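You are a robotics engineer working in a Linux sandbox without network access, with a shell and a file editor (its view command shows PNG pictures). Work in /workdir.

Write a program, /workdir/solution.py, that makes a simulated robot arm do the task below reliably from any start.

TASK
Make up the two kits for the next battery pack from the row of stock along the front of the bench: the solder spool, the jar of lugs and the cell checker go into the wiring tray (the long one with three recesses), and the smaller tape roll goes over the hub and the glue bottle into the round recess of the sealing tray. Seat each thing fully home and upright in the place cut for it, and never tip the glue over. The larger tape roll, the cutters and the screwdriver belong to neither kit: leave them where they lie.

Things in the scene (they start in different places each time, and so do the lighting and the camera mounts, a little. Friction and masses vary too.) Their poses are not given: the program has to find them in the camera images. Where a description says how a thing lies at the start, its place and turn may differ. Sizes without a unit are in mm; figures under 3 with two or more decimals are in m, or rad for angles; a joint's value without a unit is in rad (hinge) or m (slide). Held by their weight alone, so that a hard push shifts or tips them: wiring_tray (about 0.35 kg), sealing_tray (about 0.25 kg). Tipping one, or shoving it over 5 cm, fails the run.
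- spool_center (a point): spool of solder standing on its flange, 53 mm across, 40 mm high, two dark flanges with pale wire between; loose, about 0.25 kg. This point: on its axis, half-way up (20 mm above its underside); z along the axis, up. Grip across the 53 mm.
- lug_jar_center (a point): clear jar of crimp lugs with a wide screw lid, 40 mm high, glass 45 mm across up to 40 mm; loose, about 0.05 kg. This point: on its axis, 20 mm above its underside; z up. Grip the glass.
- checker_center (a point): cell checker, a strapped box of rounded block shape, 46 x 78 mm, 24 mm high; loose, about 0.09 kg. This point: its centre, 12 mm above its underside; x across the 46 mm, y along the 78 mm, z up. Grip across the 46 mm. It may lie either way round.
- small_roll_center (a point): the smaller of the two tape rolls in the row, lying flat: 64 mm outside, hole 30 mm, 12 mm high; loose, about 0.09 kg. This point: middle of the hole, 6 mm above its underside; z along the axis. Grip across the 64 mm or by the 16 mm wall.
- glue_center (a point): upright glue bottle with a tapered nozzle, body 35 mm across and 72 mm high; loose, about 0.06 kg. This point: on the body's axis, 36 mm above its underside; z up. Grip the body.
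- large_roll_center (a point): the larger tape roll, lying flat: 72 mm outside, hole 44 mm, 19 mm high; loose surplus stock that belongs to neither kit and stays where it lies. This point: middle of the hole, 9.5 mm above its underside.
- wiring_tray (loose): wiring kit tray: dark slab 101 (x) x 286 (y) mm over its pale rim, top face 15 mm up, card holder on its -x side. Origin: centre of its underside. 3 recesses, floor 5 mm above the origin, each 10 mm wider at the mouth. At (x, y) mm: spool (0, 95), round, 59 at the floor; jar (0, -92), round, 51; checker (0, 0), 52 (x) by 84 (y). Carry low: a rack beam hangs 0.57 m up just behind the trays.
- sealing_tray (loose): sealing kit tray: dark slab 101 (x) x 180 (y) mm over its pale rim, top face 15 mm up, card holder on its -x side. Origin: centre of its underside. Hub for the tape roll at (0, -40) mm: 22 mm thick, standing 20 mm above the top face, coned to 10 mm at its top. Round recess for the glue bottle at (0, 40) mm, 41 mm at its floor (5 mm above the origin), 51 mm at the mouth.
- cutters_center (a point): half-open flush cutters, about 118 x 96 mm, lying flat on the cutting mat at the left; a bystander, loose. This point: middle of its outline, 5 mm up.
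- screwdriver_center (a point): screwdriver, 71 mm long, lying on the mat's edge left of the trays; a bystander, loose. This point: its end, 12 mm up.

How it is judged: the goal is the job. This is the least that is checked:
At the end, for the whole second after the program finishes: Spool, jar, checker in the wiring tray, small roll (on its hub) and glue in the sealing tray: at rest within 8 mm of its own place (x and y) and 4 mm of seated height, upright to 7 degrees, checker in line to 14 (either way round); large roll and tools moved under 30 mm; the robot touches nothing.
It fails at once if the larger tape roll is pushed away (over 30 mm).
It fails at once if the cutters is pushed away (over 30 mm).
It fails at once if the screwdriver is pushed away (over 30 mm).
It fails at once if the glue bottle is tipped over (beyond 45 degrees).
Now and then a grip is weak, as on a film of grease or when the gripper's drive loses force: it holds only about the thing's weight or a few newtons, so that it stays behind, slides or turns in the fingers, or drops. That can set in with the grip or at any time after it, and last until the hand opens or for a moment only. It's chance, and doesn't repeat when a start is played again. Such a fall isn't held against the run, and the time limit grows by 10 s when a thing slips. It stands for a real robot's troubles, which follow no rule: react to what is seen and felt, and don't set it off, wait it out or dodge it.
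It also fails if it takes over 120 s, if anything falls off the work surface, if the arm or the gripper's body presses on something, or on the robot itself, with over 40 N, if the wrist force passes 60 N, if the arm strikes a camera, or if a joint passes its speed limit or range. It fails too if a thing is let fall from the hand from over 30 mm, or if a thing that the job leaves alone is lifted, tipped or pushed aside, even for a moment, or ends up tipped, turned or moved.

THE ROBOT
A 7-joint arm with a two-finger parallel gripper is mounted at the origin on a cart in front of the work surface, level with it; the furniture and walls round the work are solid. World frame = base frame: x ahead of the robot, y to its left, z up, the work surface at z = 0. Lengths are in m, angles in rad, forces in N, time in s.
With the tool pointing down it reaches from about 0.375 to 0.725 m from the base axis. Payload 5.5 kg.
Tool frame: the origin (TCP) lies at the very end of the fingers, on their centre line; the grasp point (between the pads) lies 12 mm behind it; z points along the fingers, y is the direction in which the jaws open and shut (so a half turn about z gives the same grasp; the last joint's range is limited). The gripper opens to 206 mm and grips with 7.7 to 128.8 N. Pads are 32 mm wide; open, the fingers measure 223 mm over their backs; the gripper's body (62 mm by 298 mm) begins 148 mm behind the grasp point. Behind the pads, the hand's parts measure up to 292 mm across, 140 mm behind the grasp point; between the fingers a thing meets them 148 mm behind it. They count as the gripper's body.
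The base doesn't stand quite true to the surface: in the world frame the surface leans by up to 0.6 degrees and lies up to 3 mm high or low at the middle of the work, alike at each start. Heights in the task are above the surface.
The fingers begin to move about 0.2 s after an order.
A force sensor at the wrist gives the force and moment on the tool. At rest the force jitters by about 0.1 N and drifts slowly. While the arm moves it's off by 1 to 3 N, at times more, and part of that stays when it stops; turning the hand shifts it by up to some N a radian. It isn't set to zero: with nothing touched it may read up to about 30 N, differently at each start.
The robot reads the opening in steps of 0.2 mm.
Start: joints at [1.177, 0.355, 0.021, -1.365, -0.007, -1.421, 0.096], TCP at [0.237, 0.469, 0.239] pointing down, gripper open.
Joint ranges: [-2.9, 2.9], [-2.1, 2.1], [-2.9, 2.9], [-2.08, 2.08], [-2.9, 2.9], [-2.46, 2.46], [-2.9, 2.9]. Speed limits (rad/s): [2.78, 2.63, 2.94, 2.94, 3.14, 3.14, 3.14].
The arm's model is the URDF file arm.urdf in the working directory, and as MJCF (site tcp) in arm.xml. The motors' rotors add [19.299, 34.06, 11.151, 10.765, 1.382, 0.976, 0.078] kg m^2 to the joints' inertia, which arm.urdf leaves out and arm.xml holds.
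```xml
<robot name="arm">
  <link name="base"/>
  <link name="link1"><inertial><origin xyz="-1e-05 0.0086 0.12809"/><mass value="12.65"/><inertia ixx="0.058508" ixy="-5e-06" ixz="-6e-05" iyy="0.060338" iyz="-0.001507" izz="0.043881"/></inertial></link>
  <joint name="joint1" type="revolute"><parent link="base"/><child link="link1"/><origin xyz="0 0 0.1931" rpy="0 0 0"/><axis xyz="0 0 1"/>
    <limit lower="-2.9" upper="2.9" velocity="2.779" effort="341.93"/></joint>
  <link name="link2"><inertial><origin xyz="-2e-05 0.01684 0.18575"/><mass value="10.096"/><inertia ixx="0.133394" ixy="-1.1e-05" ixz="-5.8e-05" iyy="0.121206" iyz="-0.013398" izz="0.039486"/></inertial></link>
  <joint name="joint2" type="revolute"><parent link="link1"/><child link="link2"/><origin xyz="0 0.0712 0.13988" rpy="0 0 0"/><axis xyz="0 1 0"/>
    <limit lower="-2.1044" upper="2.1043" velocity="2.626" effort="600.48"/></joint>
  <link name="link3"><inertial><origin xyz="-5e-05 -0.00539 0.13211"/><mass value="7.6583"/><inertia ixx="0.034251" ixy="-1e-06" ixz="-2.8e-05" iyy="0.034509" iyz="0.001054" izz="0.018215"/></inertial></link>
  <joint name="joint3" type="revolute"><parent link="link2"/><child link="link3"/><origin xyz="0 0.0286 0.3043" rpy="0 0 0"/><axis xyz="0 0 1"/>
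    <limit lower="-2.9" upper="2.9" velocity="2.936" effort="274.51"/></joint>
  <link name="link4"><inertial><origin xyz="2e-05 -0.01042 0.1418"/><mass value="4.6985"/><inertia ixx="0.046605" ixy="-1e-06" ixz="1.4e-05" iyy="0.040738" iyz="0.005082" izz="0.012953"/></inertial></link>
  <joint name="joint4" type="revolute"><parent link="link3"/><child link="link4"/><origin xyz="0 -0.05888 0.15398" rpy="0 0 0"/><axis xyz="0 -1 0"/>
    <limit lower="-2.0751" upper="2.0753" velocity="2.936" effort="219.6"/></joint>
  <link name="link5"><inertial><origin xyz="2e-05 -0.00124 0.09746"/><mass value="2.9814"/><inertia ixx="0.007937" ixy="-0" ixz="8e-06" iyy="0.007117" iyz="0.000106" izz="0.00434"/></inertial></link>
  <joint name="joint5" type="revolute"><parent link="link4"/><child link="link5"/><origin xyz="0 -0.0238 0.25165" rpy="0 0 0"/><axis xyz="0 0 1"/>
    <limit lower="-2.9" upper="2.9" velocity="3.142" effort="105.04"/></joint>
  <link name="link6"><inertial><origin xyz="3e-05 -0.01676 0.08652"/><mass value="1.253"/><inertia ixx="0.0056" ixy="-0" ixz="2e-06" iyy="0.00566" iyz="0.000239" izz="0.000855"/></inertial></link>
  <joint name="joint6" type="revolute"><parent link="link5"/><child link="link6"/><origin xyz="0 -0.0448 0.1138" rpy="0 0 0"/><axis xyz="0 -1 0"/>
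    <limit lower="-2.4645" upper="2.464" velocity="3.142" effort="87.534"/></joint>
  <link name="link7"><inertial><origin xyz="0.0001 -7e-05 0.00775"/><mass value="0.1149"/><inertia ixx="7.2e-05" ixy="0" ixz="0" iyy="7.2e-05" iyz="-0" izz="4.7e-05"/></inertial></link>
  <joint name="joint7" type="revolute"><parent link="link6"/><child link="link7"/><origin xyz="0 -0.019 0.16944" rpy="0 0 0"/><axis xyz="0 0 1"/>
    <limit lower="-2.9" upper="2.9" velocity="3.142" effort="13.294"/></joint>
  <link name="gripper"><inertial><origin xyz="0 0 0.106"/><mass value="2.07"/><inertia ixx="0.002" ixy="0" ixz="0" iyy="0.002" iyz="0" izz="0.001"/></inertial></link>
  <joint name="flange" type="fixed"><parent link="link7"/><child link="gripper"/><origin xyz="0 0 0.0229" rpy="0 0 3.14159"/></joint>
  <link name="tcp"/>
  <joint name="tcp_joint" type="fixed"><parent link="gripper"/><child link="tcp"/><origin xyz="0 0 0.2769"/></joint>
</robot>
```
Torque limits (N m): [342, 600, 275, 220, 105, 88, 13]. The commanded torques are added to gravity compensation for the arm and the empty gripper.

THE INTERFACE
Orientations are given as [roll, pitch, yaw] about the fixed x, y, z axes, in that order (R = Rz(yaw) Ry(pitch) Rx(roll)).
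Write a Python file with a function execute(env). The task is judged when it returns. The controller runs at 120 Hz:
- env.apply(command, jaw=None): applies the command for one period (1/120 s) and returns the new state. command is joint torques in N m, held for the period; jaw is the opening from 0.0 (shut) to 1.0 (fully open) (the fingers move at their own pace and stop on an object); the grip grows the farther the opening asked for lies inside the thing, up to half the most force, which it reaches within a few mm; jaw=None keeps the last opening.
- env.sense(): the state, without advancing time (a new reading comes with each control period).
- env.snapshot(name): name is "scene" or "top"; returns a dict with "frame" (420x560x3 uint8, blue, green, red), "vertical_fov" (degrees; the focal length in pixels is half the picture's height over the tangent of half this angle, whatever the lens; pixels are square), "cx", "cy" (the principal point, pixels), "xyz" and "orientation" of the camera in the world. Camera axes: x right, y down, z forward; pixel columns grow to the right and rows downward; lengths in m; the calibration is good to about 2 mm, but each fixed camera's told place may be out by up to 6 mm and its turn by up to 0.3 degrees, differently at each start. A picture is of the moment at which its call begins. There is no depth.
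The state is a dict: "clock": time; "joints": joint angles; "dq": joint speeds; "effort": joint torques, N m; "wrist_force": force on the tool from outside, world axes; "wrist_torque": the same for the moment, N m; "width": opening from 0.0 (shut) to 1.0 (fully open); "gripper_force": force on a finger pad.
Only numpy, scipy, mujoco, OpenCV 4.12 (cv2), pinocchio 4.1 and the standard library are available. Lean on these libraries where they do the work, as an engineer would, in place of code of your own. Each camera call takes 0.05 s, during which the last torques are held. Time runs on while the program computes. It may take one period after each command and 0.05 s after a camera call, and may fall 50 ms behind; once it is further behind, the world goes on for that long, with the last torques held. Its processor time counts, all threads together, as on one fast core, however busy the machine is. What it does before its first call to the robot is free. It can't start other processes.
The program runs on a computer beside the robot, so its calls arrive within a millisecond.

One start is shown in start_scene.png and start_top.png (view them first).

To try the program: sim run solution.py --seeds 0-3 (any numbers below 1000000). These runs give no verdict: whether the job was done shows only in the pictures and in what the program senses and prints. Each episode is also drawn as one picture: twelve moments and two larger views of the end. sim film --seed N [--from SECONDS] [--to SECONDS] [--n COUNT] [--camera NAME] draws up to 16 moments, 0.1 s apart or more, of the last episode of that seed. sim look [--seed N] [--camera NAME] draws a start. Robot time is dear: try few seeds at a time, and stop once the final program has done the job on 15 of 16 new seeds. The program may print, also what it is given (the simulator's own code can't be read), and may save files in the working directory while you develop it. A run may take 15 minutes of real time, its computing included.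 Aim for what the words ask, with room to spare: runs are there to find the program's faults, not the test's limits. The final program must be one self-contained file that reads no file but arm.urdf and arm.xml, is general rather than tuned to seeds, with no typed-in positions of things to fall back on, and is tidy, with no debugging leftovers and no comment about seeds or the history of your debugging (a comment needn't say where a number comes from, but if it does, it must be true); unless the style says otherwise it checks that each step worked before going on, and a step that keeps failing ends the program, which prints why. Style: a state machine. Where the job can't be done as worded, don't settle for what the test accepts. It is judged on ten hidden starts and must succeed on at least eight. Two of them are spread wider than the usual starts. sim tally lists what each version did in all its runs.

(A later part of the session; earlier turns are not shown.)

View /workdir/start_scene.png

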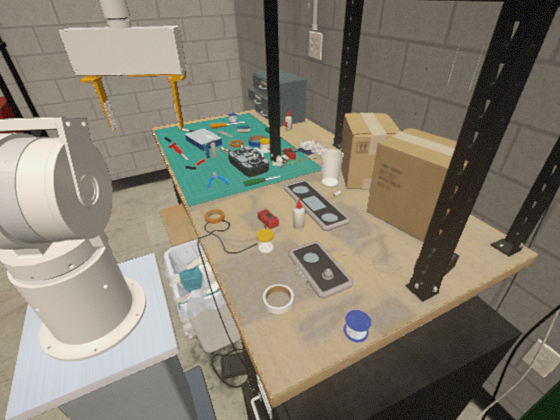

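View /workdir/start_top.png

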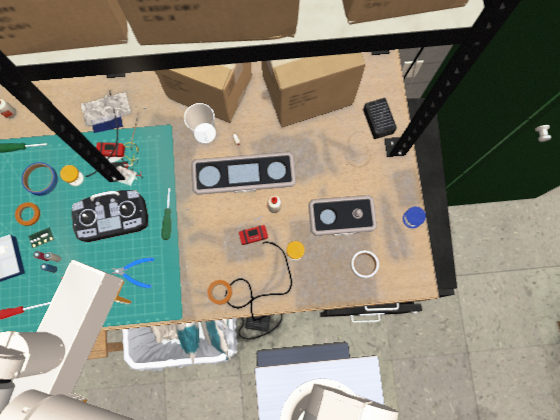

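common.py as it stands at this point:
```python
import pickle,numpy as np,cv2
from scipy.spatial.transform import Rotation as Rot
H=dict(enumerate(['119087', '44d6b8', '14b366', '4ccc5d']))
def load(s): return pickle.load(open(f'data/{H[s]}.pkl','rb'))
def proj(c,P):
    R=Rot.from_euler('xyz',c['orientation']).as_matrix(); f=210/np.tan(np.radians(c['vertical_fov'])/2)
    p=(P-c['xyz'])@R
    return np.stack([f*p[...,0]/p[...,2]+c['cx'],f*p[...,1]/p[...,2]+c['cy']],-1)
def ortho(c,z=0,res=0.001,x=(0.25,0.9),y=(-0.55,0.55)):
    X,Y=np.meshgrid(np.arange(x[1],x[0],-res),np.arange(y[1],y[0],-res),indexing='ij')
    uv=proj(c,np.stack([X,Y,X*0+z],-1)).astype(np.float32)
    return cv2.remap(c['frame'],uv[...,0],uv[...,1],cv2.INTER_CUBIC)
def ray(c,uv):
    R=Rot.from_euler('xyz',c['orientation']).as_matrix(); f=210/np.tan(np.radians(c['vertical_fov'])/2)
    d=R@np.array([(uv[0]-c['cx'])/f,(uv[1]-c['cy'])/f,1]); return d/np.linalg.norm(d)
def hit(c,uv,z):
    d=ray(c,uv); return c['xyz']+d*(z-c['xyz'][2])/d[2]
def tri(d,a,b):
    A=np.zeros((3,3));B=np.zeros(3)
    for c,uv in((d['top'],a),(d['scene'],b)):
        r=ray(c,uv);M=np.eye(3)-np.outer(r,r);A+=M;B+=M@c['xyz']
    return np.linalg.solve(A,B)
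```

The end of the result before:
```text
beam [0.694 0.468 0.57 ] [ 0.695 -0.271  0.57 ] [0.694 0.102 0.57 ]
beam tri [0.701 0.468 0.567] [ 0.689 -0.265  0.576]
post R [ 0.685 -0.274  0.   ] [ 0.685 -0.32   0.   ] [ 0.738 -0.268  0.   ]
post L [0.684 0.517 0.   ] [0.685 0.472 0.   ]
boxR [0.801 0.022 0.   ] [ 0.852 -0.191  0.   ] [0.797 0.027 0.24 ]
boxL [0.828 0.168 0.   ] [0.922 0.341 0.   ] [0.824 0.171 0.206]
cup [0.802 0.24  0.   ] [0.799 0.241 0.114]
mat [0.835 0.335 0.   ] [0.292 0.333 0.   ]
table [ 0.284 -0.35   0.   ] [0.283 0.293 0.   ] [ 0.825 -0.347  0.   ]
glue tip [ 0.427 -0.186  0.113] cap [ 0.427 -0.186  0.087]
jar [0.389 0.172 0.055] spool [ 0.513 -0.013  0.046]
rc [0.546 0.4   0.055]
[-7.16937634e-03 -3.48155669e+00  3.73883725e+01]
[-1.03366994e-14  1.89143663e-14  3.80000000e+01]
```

```bash
cd /workdir; cat > t1.py <<'E'
import pickle, numpy as np, mujoco
from scipy.spatial.transform import Rotation as Rot, Slerp
DT=1/120
m=mujoco.MjModel.from_xml_path('arm.xml'); m.opt.gravity[:]=0; d=mujoco.MjData(m)
def fk(q):
    d.qpos[:]=q; mujoco.mj_kinematics(m,d); mujoco.mj_comPos(m,d)
    J=np.zeros((6,7)); mujoco.mj_jacSite(m,d,J[:3],J[3:],0)
    return d.site_xpos[0].copy(),d.site_xmat[0].reshape(3,3).copy(),J
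def ik(p,R,q,n=3):
    q=q.copy()
    for _ in range(n):
        a,B,J=fk(q); e=np.r_[p-a,Rot.from_matrix(R@B.T).as_rotvec(),-q[2]]
        q+=np.linalg.solve(np.vstack([J,np.eye(7)[2]]),e)
    return q
def tool(yaw,lean=0): return Rot.from_euler('z',yaw).as_matrix()@Rot.from_euler('y',np.pi+lean).as_matrix()
def execute(env):
    s=env.sense(); S={'s':s,'q':s['joints'].copy(),'v':np.zeros(7),'I':np.zeros(7)}; log=[]; pics=[]
    M=np.zeros((7,7)); w=30
    def step(q,v,a,jaw=None):
        s=S['s']; d.qpos[:]=s['joints']; d.qvel[:]=v; mujoco.mj_forward(m,d); mujoco.mj_fullM(m,d,M) if False else None
        e=q-s['joints']; S['I']+=e*DT
        acc=a+w*w*e+1.6*w*(v-s['dq'])+w**3/6*S['I']
        t=np.zeros(7); mujoco.mj_mulM(m,d,t,acc); t+=d.qfrc_bias
        S['s']=n=env.apply(t,jaw); S['q']=q
        log.append(np.r_[s['clock'],q,v,s['joints'],s['dq'],t,s['wrist_force'],s['wrist_torque'],s['width'],s['gripper_force'],fk(q)[0],fk(s['joints'])[0],s['effort']])
    def move(p,R,T):
        p0,R0,_=fk(S['q']); n=int(T/DT); u=np.linspace(0,1,n+1); u=u**3*(10-15*u+6*u*u)
        rv=Rot.from_matrix(R@R0.T).as_rotvec()
        Q=[S['q']]
        for k in u[1:]: Q.append(ik(p0+(p-p0)*k,Rot.from_rotvec(rv*k).as_matrix()@R0,Q[-1],1))
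        Q=np.array(Q);V=np.gradient(Q,DT,axis=0);A=np.gradient(V,DT,axis=0)
        for q,v,a in zip(Q,V,A): step(q,v,a)
    def hold(T,jaw=None):
        for _ in range(int(T/DT)): step(S['q'],np.zeros(7),np.zeros(7),jaw)
    def snap():
        hold(.3); a=env.snapshot('top'); hold(.03); b=env.snapshot('scene'); hold(.03); pics.append(dict(top=a,scene=b,s=S['s'],T=fk(S['s']['joints'])[:2]))
    S['q']=ik(*fk(S['q'])[:2],S['q'],5) if False else S['q']
    p,R,_=fk(S['q']); print(R)
    def jm(q1,T):
        q0=S['q']; n=int(T/DT)
        for u in np.linspace(0,1,n): step(q0+(q1-q0)*u**3*(10-15*u+6*u*u),(q1-q0)*30*u*u*(1-u)**2/T,(q1-q0)*60*u*(1-u)*(1-2*u)/T/T)
    snap()
    jm(ik(p,R,S['q'],5),.3)
    P=lambda *a:np.array(a)
    move(P(.48,.15,.15),tool(.3),1.5); snap()
    move(P(.48,-.15,.15),tool(0),1.2); snap()
    move(P(.48,-.15,.15),tool(1.57),1.2); snap()
    move(P(.42,-.28,.15),tool(.9),1.2); snap()
    move(P(.42,-.28,.15),tool(-.6),1.2); snap()
    hold(1.8,0.0); snap()
    move(P(.6,-.0,.15),tool(0,-.6),1.8); snap()
    hold(1.5,.3); snap()
    move(P(.55,.0,.15),tool(0,-1.),1.8); snap()
    hold(1.5,1); snap()
    pickle.dump((np.array(log),pics),open('/workdir/data/t1.pk','wb'))
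E
python3 -c "
from t1 import *
q=np.array([1.177, 0.355, 0.021, -1.365, -0.007, -1.421, 0.096]);print(fk(q)[:2],tool(1.1))
for a in ((.6,0,.15,-.6),(.55,0,.15,-1),(.55,0,.15,1),(.6,0,.15,.6)):
  qq=np.array([0,.355,0,-1.365,0,-1.42,0.]);R=tool(0,a[3]);qq=ik(np.array(a[:3]),R,qq,20);print(qq.round(2),R[:,2])
print(mujoco.__version__)"
```

```text
(array([0.23697869, 0.46882632, 0.23852029]), array([[ 4.52050564e-01,  8.91992307e-01, -1.07061502e-04],
       [ 8.91992092e-01, -4.52050363e-01,  7.59792576e-04],
       [ 6.29331942e-04, -4.38962676e-04, -9.99999706e-01]])) [[-4.53596121e-01 -8.91207360e-01  5.55495038e-17]
 [-8.91207360e-01  4.53596121e-01  1.09141424e-16]
 [-1.22464680e-16  0.00000000e+00 -1.00000000e+00]]
[ 0.12  0.14  0.   -2.25 -0.43 -0.17 -2.62] [ 0.56464247  0.         -0.82533561]
[ 154.3    -8.23    0.     -2.68   27.35 -128.42   65.29] [ 0.84147098  0.         -0.54030231]
[ -302.77   924.97     0.    2601.27 -5283.54  1310.42  5148.81] [-0.84147098  0.         -0.54030231]
[ -6.21 -17.48   0.   -37.61  18.87 -15.03 -40.8 ] [-0.56464247  0.         -0.82533561]
3.10.0
```

```bash
cd /workdir; python3 - <<'E'
s=open('t1.py').read()
s=s.replace("Rot.from_euler('y',np.pi+lean).as_matrix()","Rot.from_euler('xy',[np.pi,-lean]).as_matrix()")
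s=s.replace("move(P(.6,-.0,.15),tool(0,-.6),1.8)","move(P(.62,-.0,.14),tool(0,.3),1.8)").replace("move(P(.55,.0,.15),tool(0,-1.),1.8)","move(P(.40,-.1,.14),tool(0,-.3),1.8)")
open('t1.py','w').write(s)
E
python3 -c "
from t1 import *
for a in ((.62,0,.14,.3),(.4,-.1,.14,-.3),(.48,.15,.15,0)):
  qq=np.array([0,.355,0,-1.365,0,-1.42,0.]);R=tool(0,a[3]);qq=ik(np.array(a[:3]),R,qq,20);print(qq.round(2),R[:,2])
"; sim run t1.py --seeds 0; ls pics
```

```text
[ 0.1   0.35  0.   -1.72 -0.04 -0.77  0.12] [ 2.95520207e-01 -1.22464680e-16 -9.55336489e-01]
[-0.1   0.48  0.   -1.52 -0.03 -1.44 -0.09] [-2.95520207e-01 -1.22464680e-16 -9.55336489e-01]
[ 0.4   0.37  0.   -1.6  -0.   -1.17  0.4 ] [ 0.0000000e+00 -1.2246468e-16 -1.0000000e+00]
seed 0: ran (21.31 s)
  peaks (forces smoothed over 0.04 s; joint_speed as a share of its limit): {'wrist_N': 2.63, 'joint_speed': 0.78}
  printed:
    [[ 4.50893010e-01  8.92577875e-01 -4.80713630e-04]
     [ 8.92577497e-01 -4.50893262e-01 -8.23410560e-04]
     [-9.51708585e-04 -5.78041032e-05 -9.99999545e-01]]
seed 0 drawn, picture: /workdir/pics/film_25_0.png
1 run
a.png
b.png
film_25_0.png
look_1.png
look_2.png
look_3.png
m0.png
m1.png
scene.png
top.png
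```

```bash
cd /workdir; python3 -c "import matplotlib" ; cat > plot.py <<'E'
import numpy as np,cv2
def plot(t,panels,fn,W=1600,Hh=200):
    out=[]
    for name,Y in panels:
        Y=np.asarray(Y).reshape(len(t),-1); im=np.full((Hh,W,3),255,np.uint8); lo,hi=np.nanmin(Y),np.nanmax(Y)+1e-9
        for s in range(int(t[0]),int(t[-1])+1):
            x=int((s-t[0])/(t[-1]-t[0])*(W-1)); cv2.line(im,(x,0),(x,Hh),(225,225,225)); 
            if t[-1]-t[0]<40 or s%5==0: cv2.putText(im,str(s),(x,Hh-2),0,.35,(90,90,90))
        y0=int((hi)/(hi-lo)*(Hh-10)+5); cv2.line(im,(0,y0),(W,y0),(200,200,200))
        for k in range(Y.shape[1]):
            c=[(0,0,255),(0,160,0),(255,0,0),(0,160,200),(200,0,200),(200,200,0),(0,0,0)][k%7]
            cv2.polylines(im,[np.c_[(t-t[0])/(t[-1]-t[0])*(W-1),(hi-Y[:,k])/(hi-lo)*(Hh-10)+5].astype(np.int32)],False,c)
        cv2.putText(im,f'{name} [{lo:.4g},{hi:.4g}]',(5,14),0,.5,(0,0,0)); cv2.line(im,(0,Hh-1),(W,Hh-1),(0,0,0)); out.append(im)
    cv2.imwrite(fn,np.vstack(out))
E
python3 -c "
from common import *; from plot import *
L,P=pickle.load(open('data/t1.pk','rb'))
t=L[:,0]
plot(t,[('qerr',L[:,1:8]-L[:,15:22]),('v',L[:,22:29]),('tau',L[:,29:36]),('F',L[:,36:39]-L[0,36:39]),('T',L[:,39:42]-L[0,39:42]),('w',L[:,42]*206),('gf',L[:,43]),('perr mm',1000*(L[:,44:47]-L[:,47:50]))],'pics/a.png',Hh=170)
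for n in('top','scene'):
  ims=[p[n]['frame'] for p in P[1:10]]
  cv2.imwrite(f'pics/{n}.png',np.vstack([np.hstack(ims[i:i+3]) for i in range(0,9,3)]))
"
```

View /workdir/pics/a.png

View /workdir/pics/top.png

View /workdir/pics/scene.png

```text
Traceback (most recent call last):
  File "<string>", line 1, in <module>
    import matplotlib
ModuleNotFoundError: No module named 'matplotlib'
```

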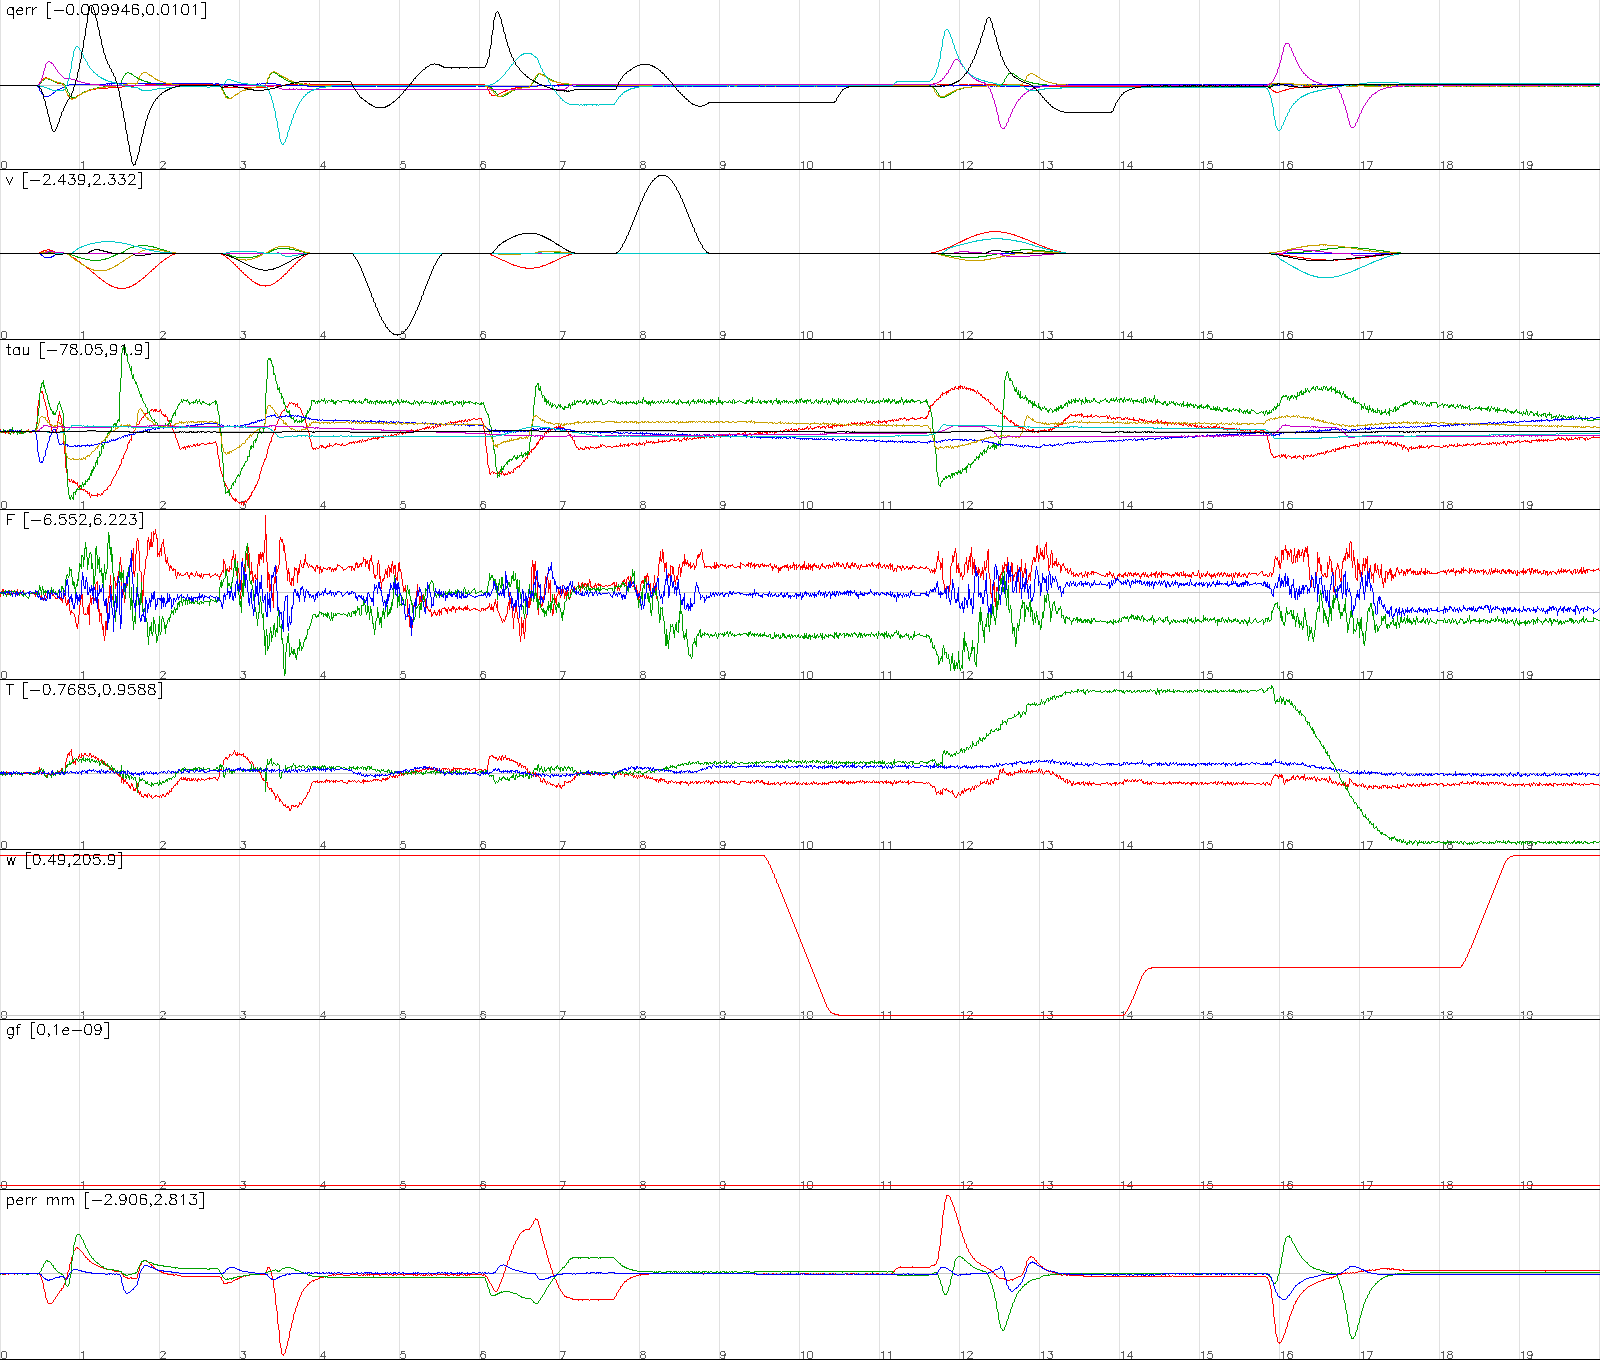

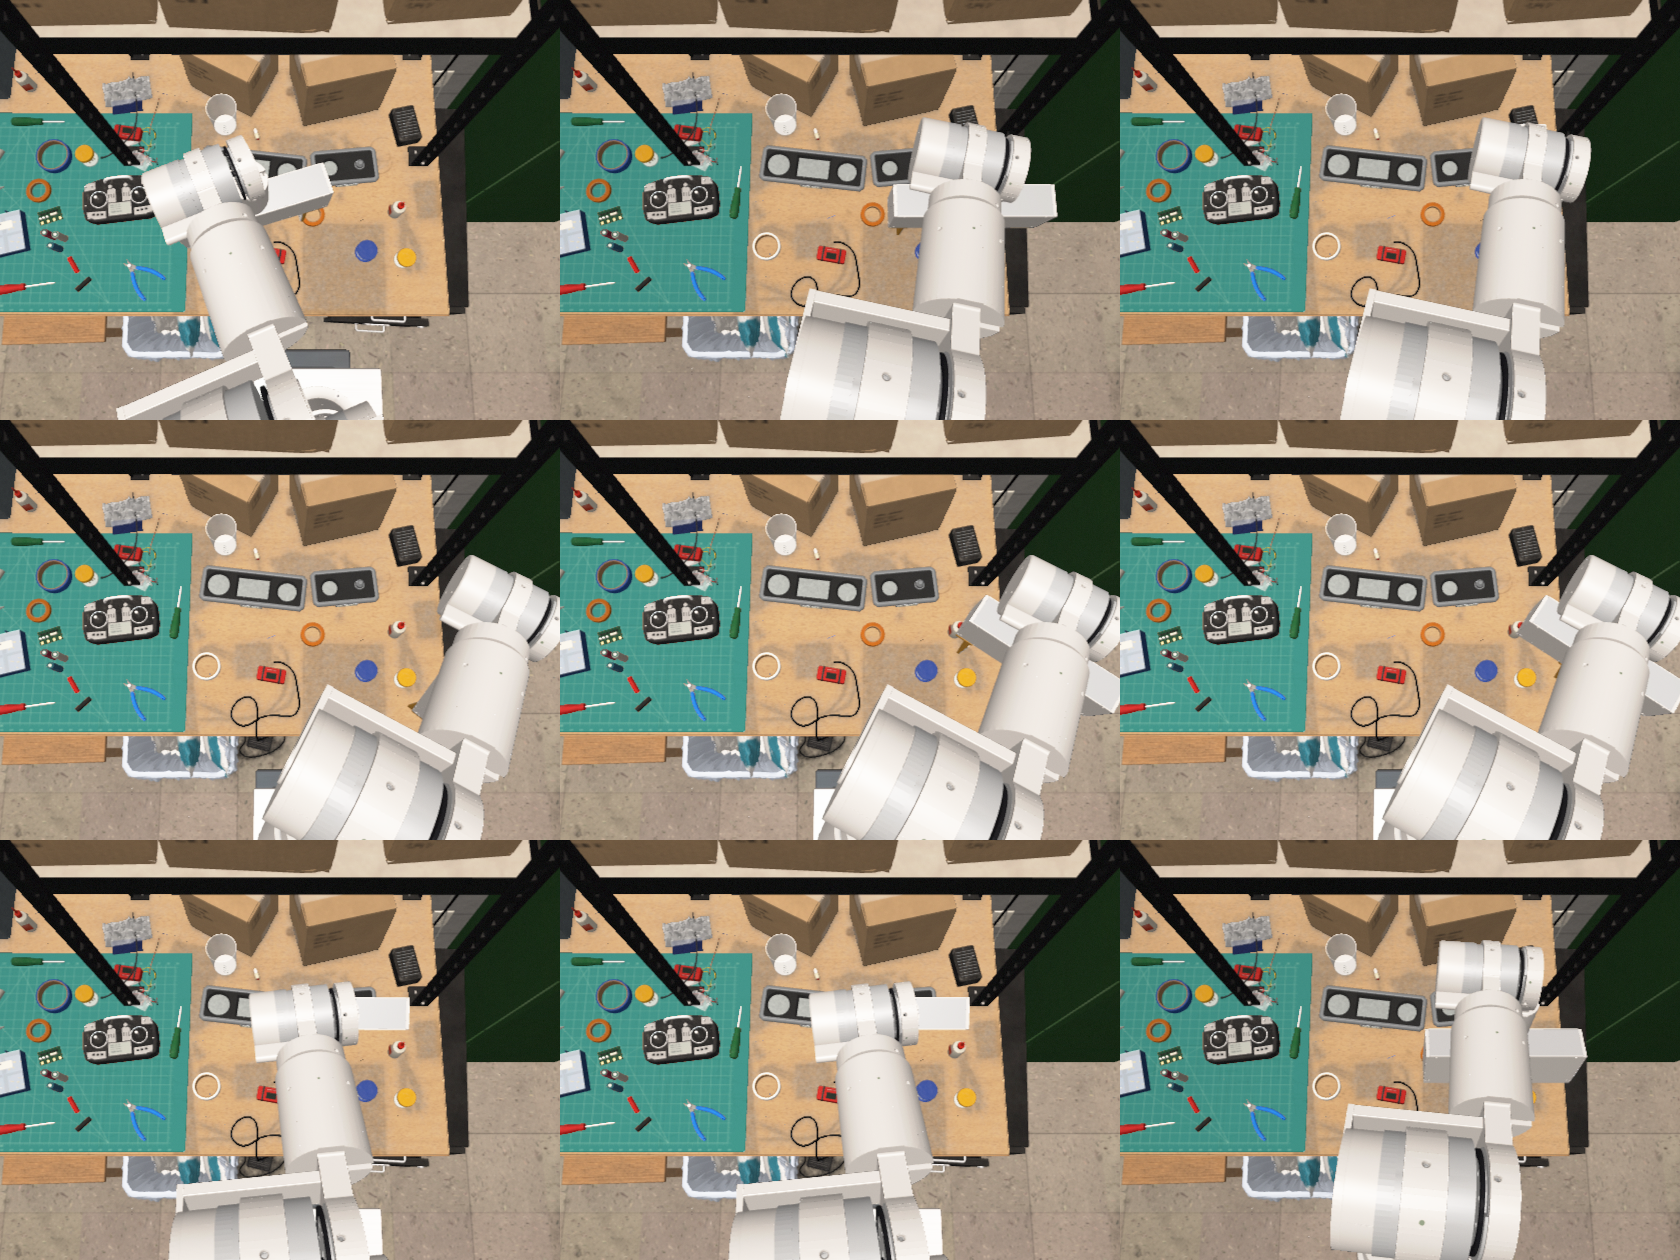

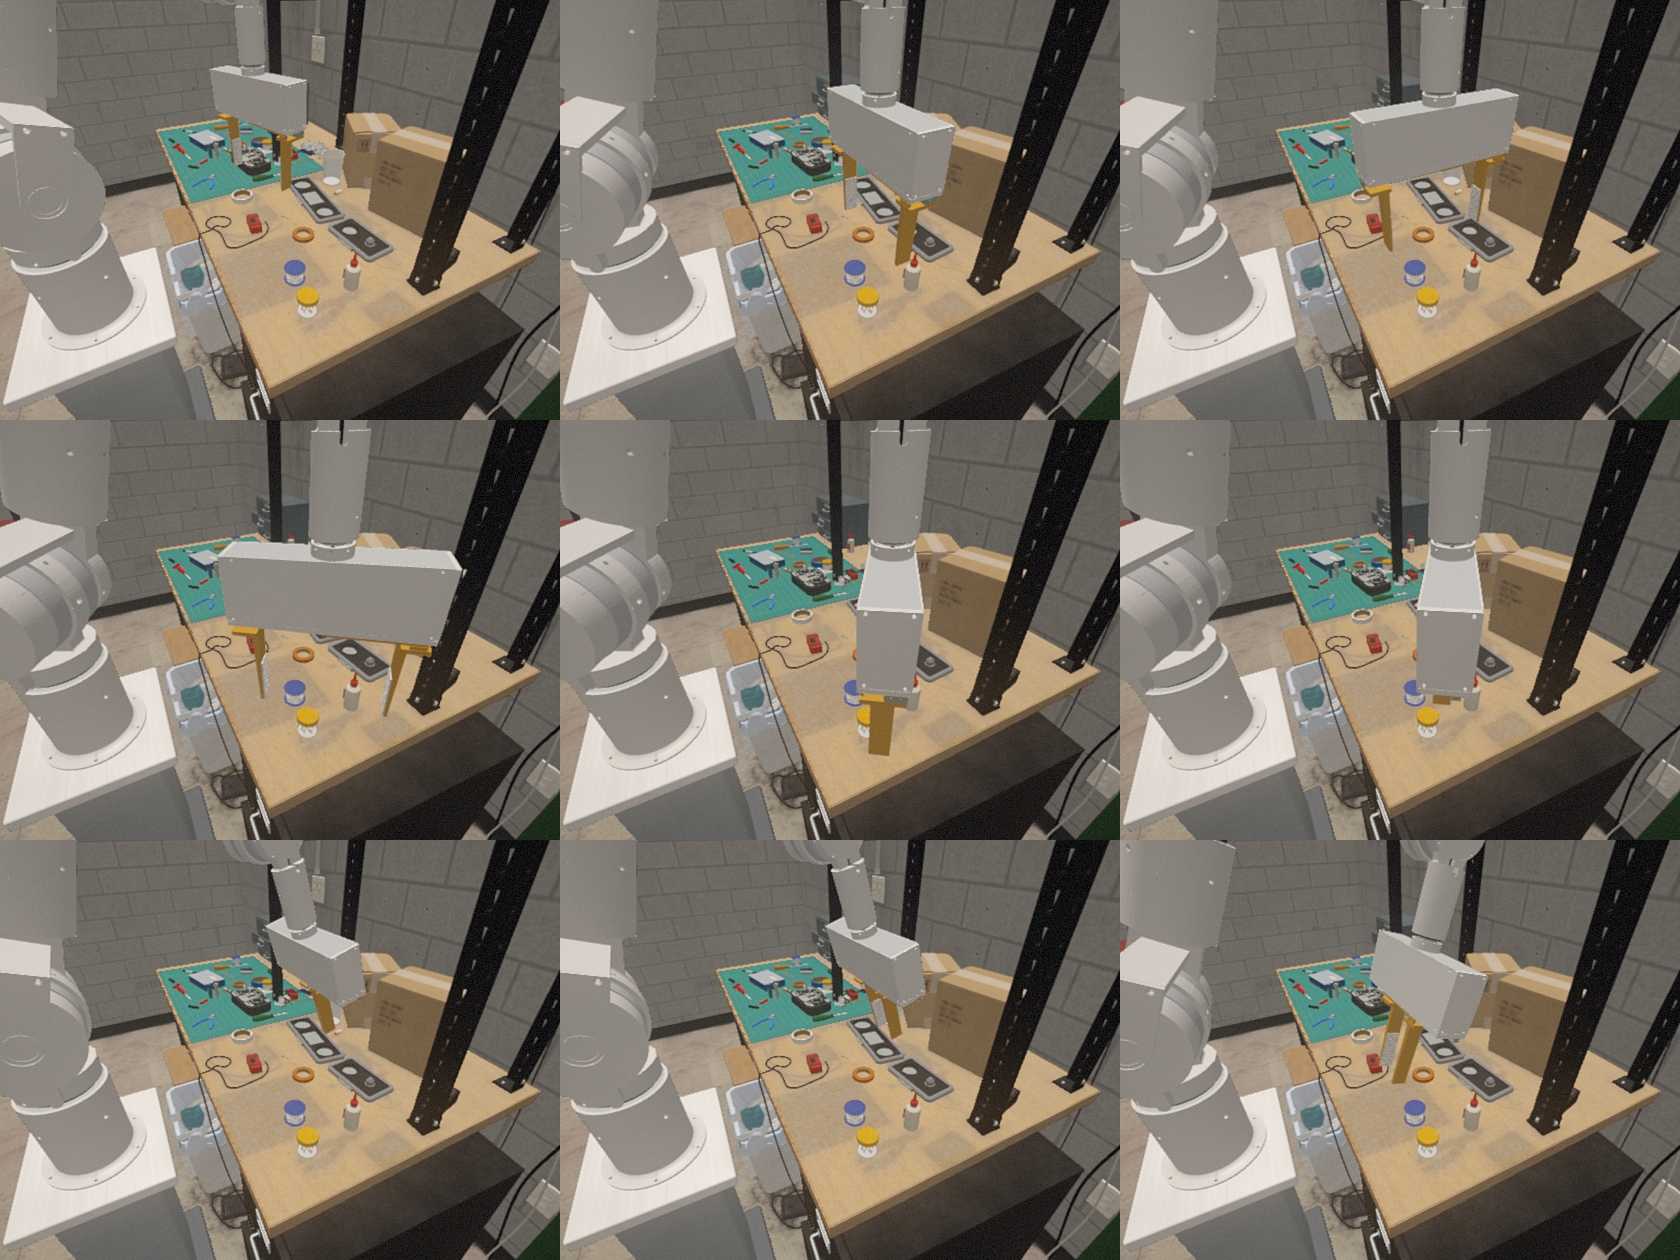

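```bash
cd /workdir; python3 -c "
from common import *
rows=[]
for s,pts in((0,[(0.451,-0.134,.02),(0.432,-0.238,.03),(0.442,0.117,.01),(0.551,0.004,.0),(0.555,-0.215,.05),(.68,-.085,0)]),(2,[(0.41,0.213,.02),(0.442,-0.02,.03),(0.462,0.13,.01),(0.43,-0.19,.0),(0.378,-0.262,.05),(.57,-.21,0)]),(8,[(0.457,0.28,.02),(0.385,0.185,.03),(0.44,-0.265,.01),(0.502,-0.025,.0),(0.47,0.055,.05),(.63,-.15,0)])):
  d=load(s)
  for n in('top','scene'):
    r=[]
    for i,p in enumerate(pts):
      u,v=proj(d[n],np.array(p)).astype(int); h=28 if i<5 else 42
      r.append(cv2.resize(d[n]['frame'][v-h:v+h,u-h:u+h],(280,280),interpolation=cv2.INTER_CUBIC))
    rows.append(np.hstack(r))
cv2.imwrite('pics/a.png',np.vstack(rows))
L,P=pickle.load(open('data/t1.pk','rb'))
cv2.imwrite('pics/b.png',cv2.resize(P[4]['scene']['frame'][90:330,190:490],None,fx=5,fy=5,interpolation=cv2.INTER_CUBIC))
# friction fit
import t1,mujoco
m,dd=t1.m,t1.d
q=L[:,15:22];v=L[:,22:29];tau=L[:,29:36];t=L[:,0]
from scipy.signal import savgol_filter
a=savgol_filter(v,9,2,deriv=1,delta=1/120,axis=0);res=[]
for i in range(len(t)):
  dd.qpos[:]=q[i];dd.qvel[:]=v[i];dd.qacc[:]=a[i];mujoco.mj_inverse(m,dd);res.append(tau[i]-dd.qfrc_inverse)
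res=np.array(res)
for j in range(7):
  k=abs(v[:,j])>0.02; A=np.c_[np.sign(v[k,j]),v[k,j],np.ones(k.sum()),a[k,j]]
  if k.sum()>5:
    c=np.linalg.lstsq(A,res[k,j],rcond=None)[0];print(j,k.sum(),c.round(2),np.std(res[k,j]-A@c).round(2))
"
```

View /workdir/pics/a.png

View /workdir/pics/b.png

```text
0 816 [18.22 11.63 -0.07 -0.  ] 1.09
1 651 [31.88 20.68  0.1   0.14] 2.03
2 27 [  7.66 -13.96  -7.66   0.62] 0.63
3 689 [ 9.75  5.38 -0.01  0.04] 0.64
4 258 [ 5.05  2.19 -0.01  0.  ] 0.09
5 591 [ 4.9   2.32 -0.01 -0.  ] 0.08
6 830 [0.51 0.22 0.   0.01] 0.01
```

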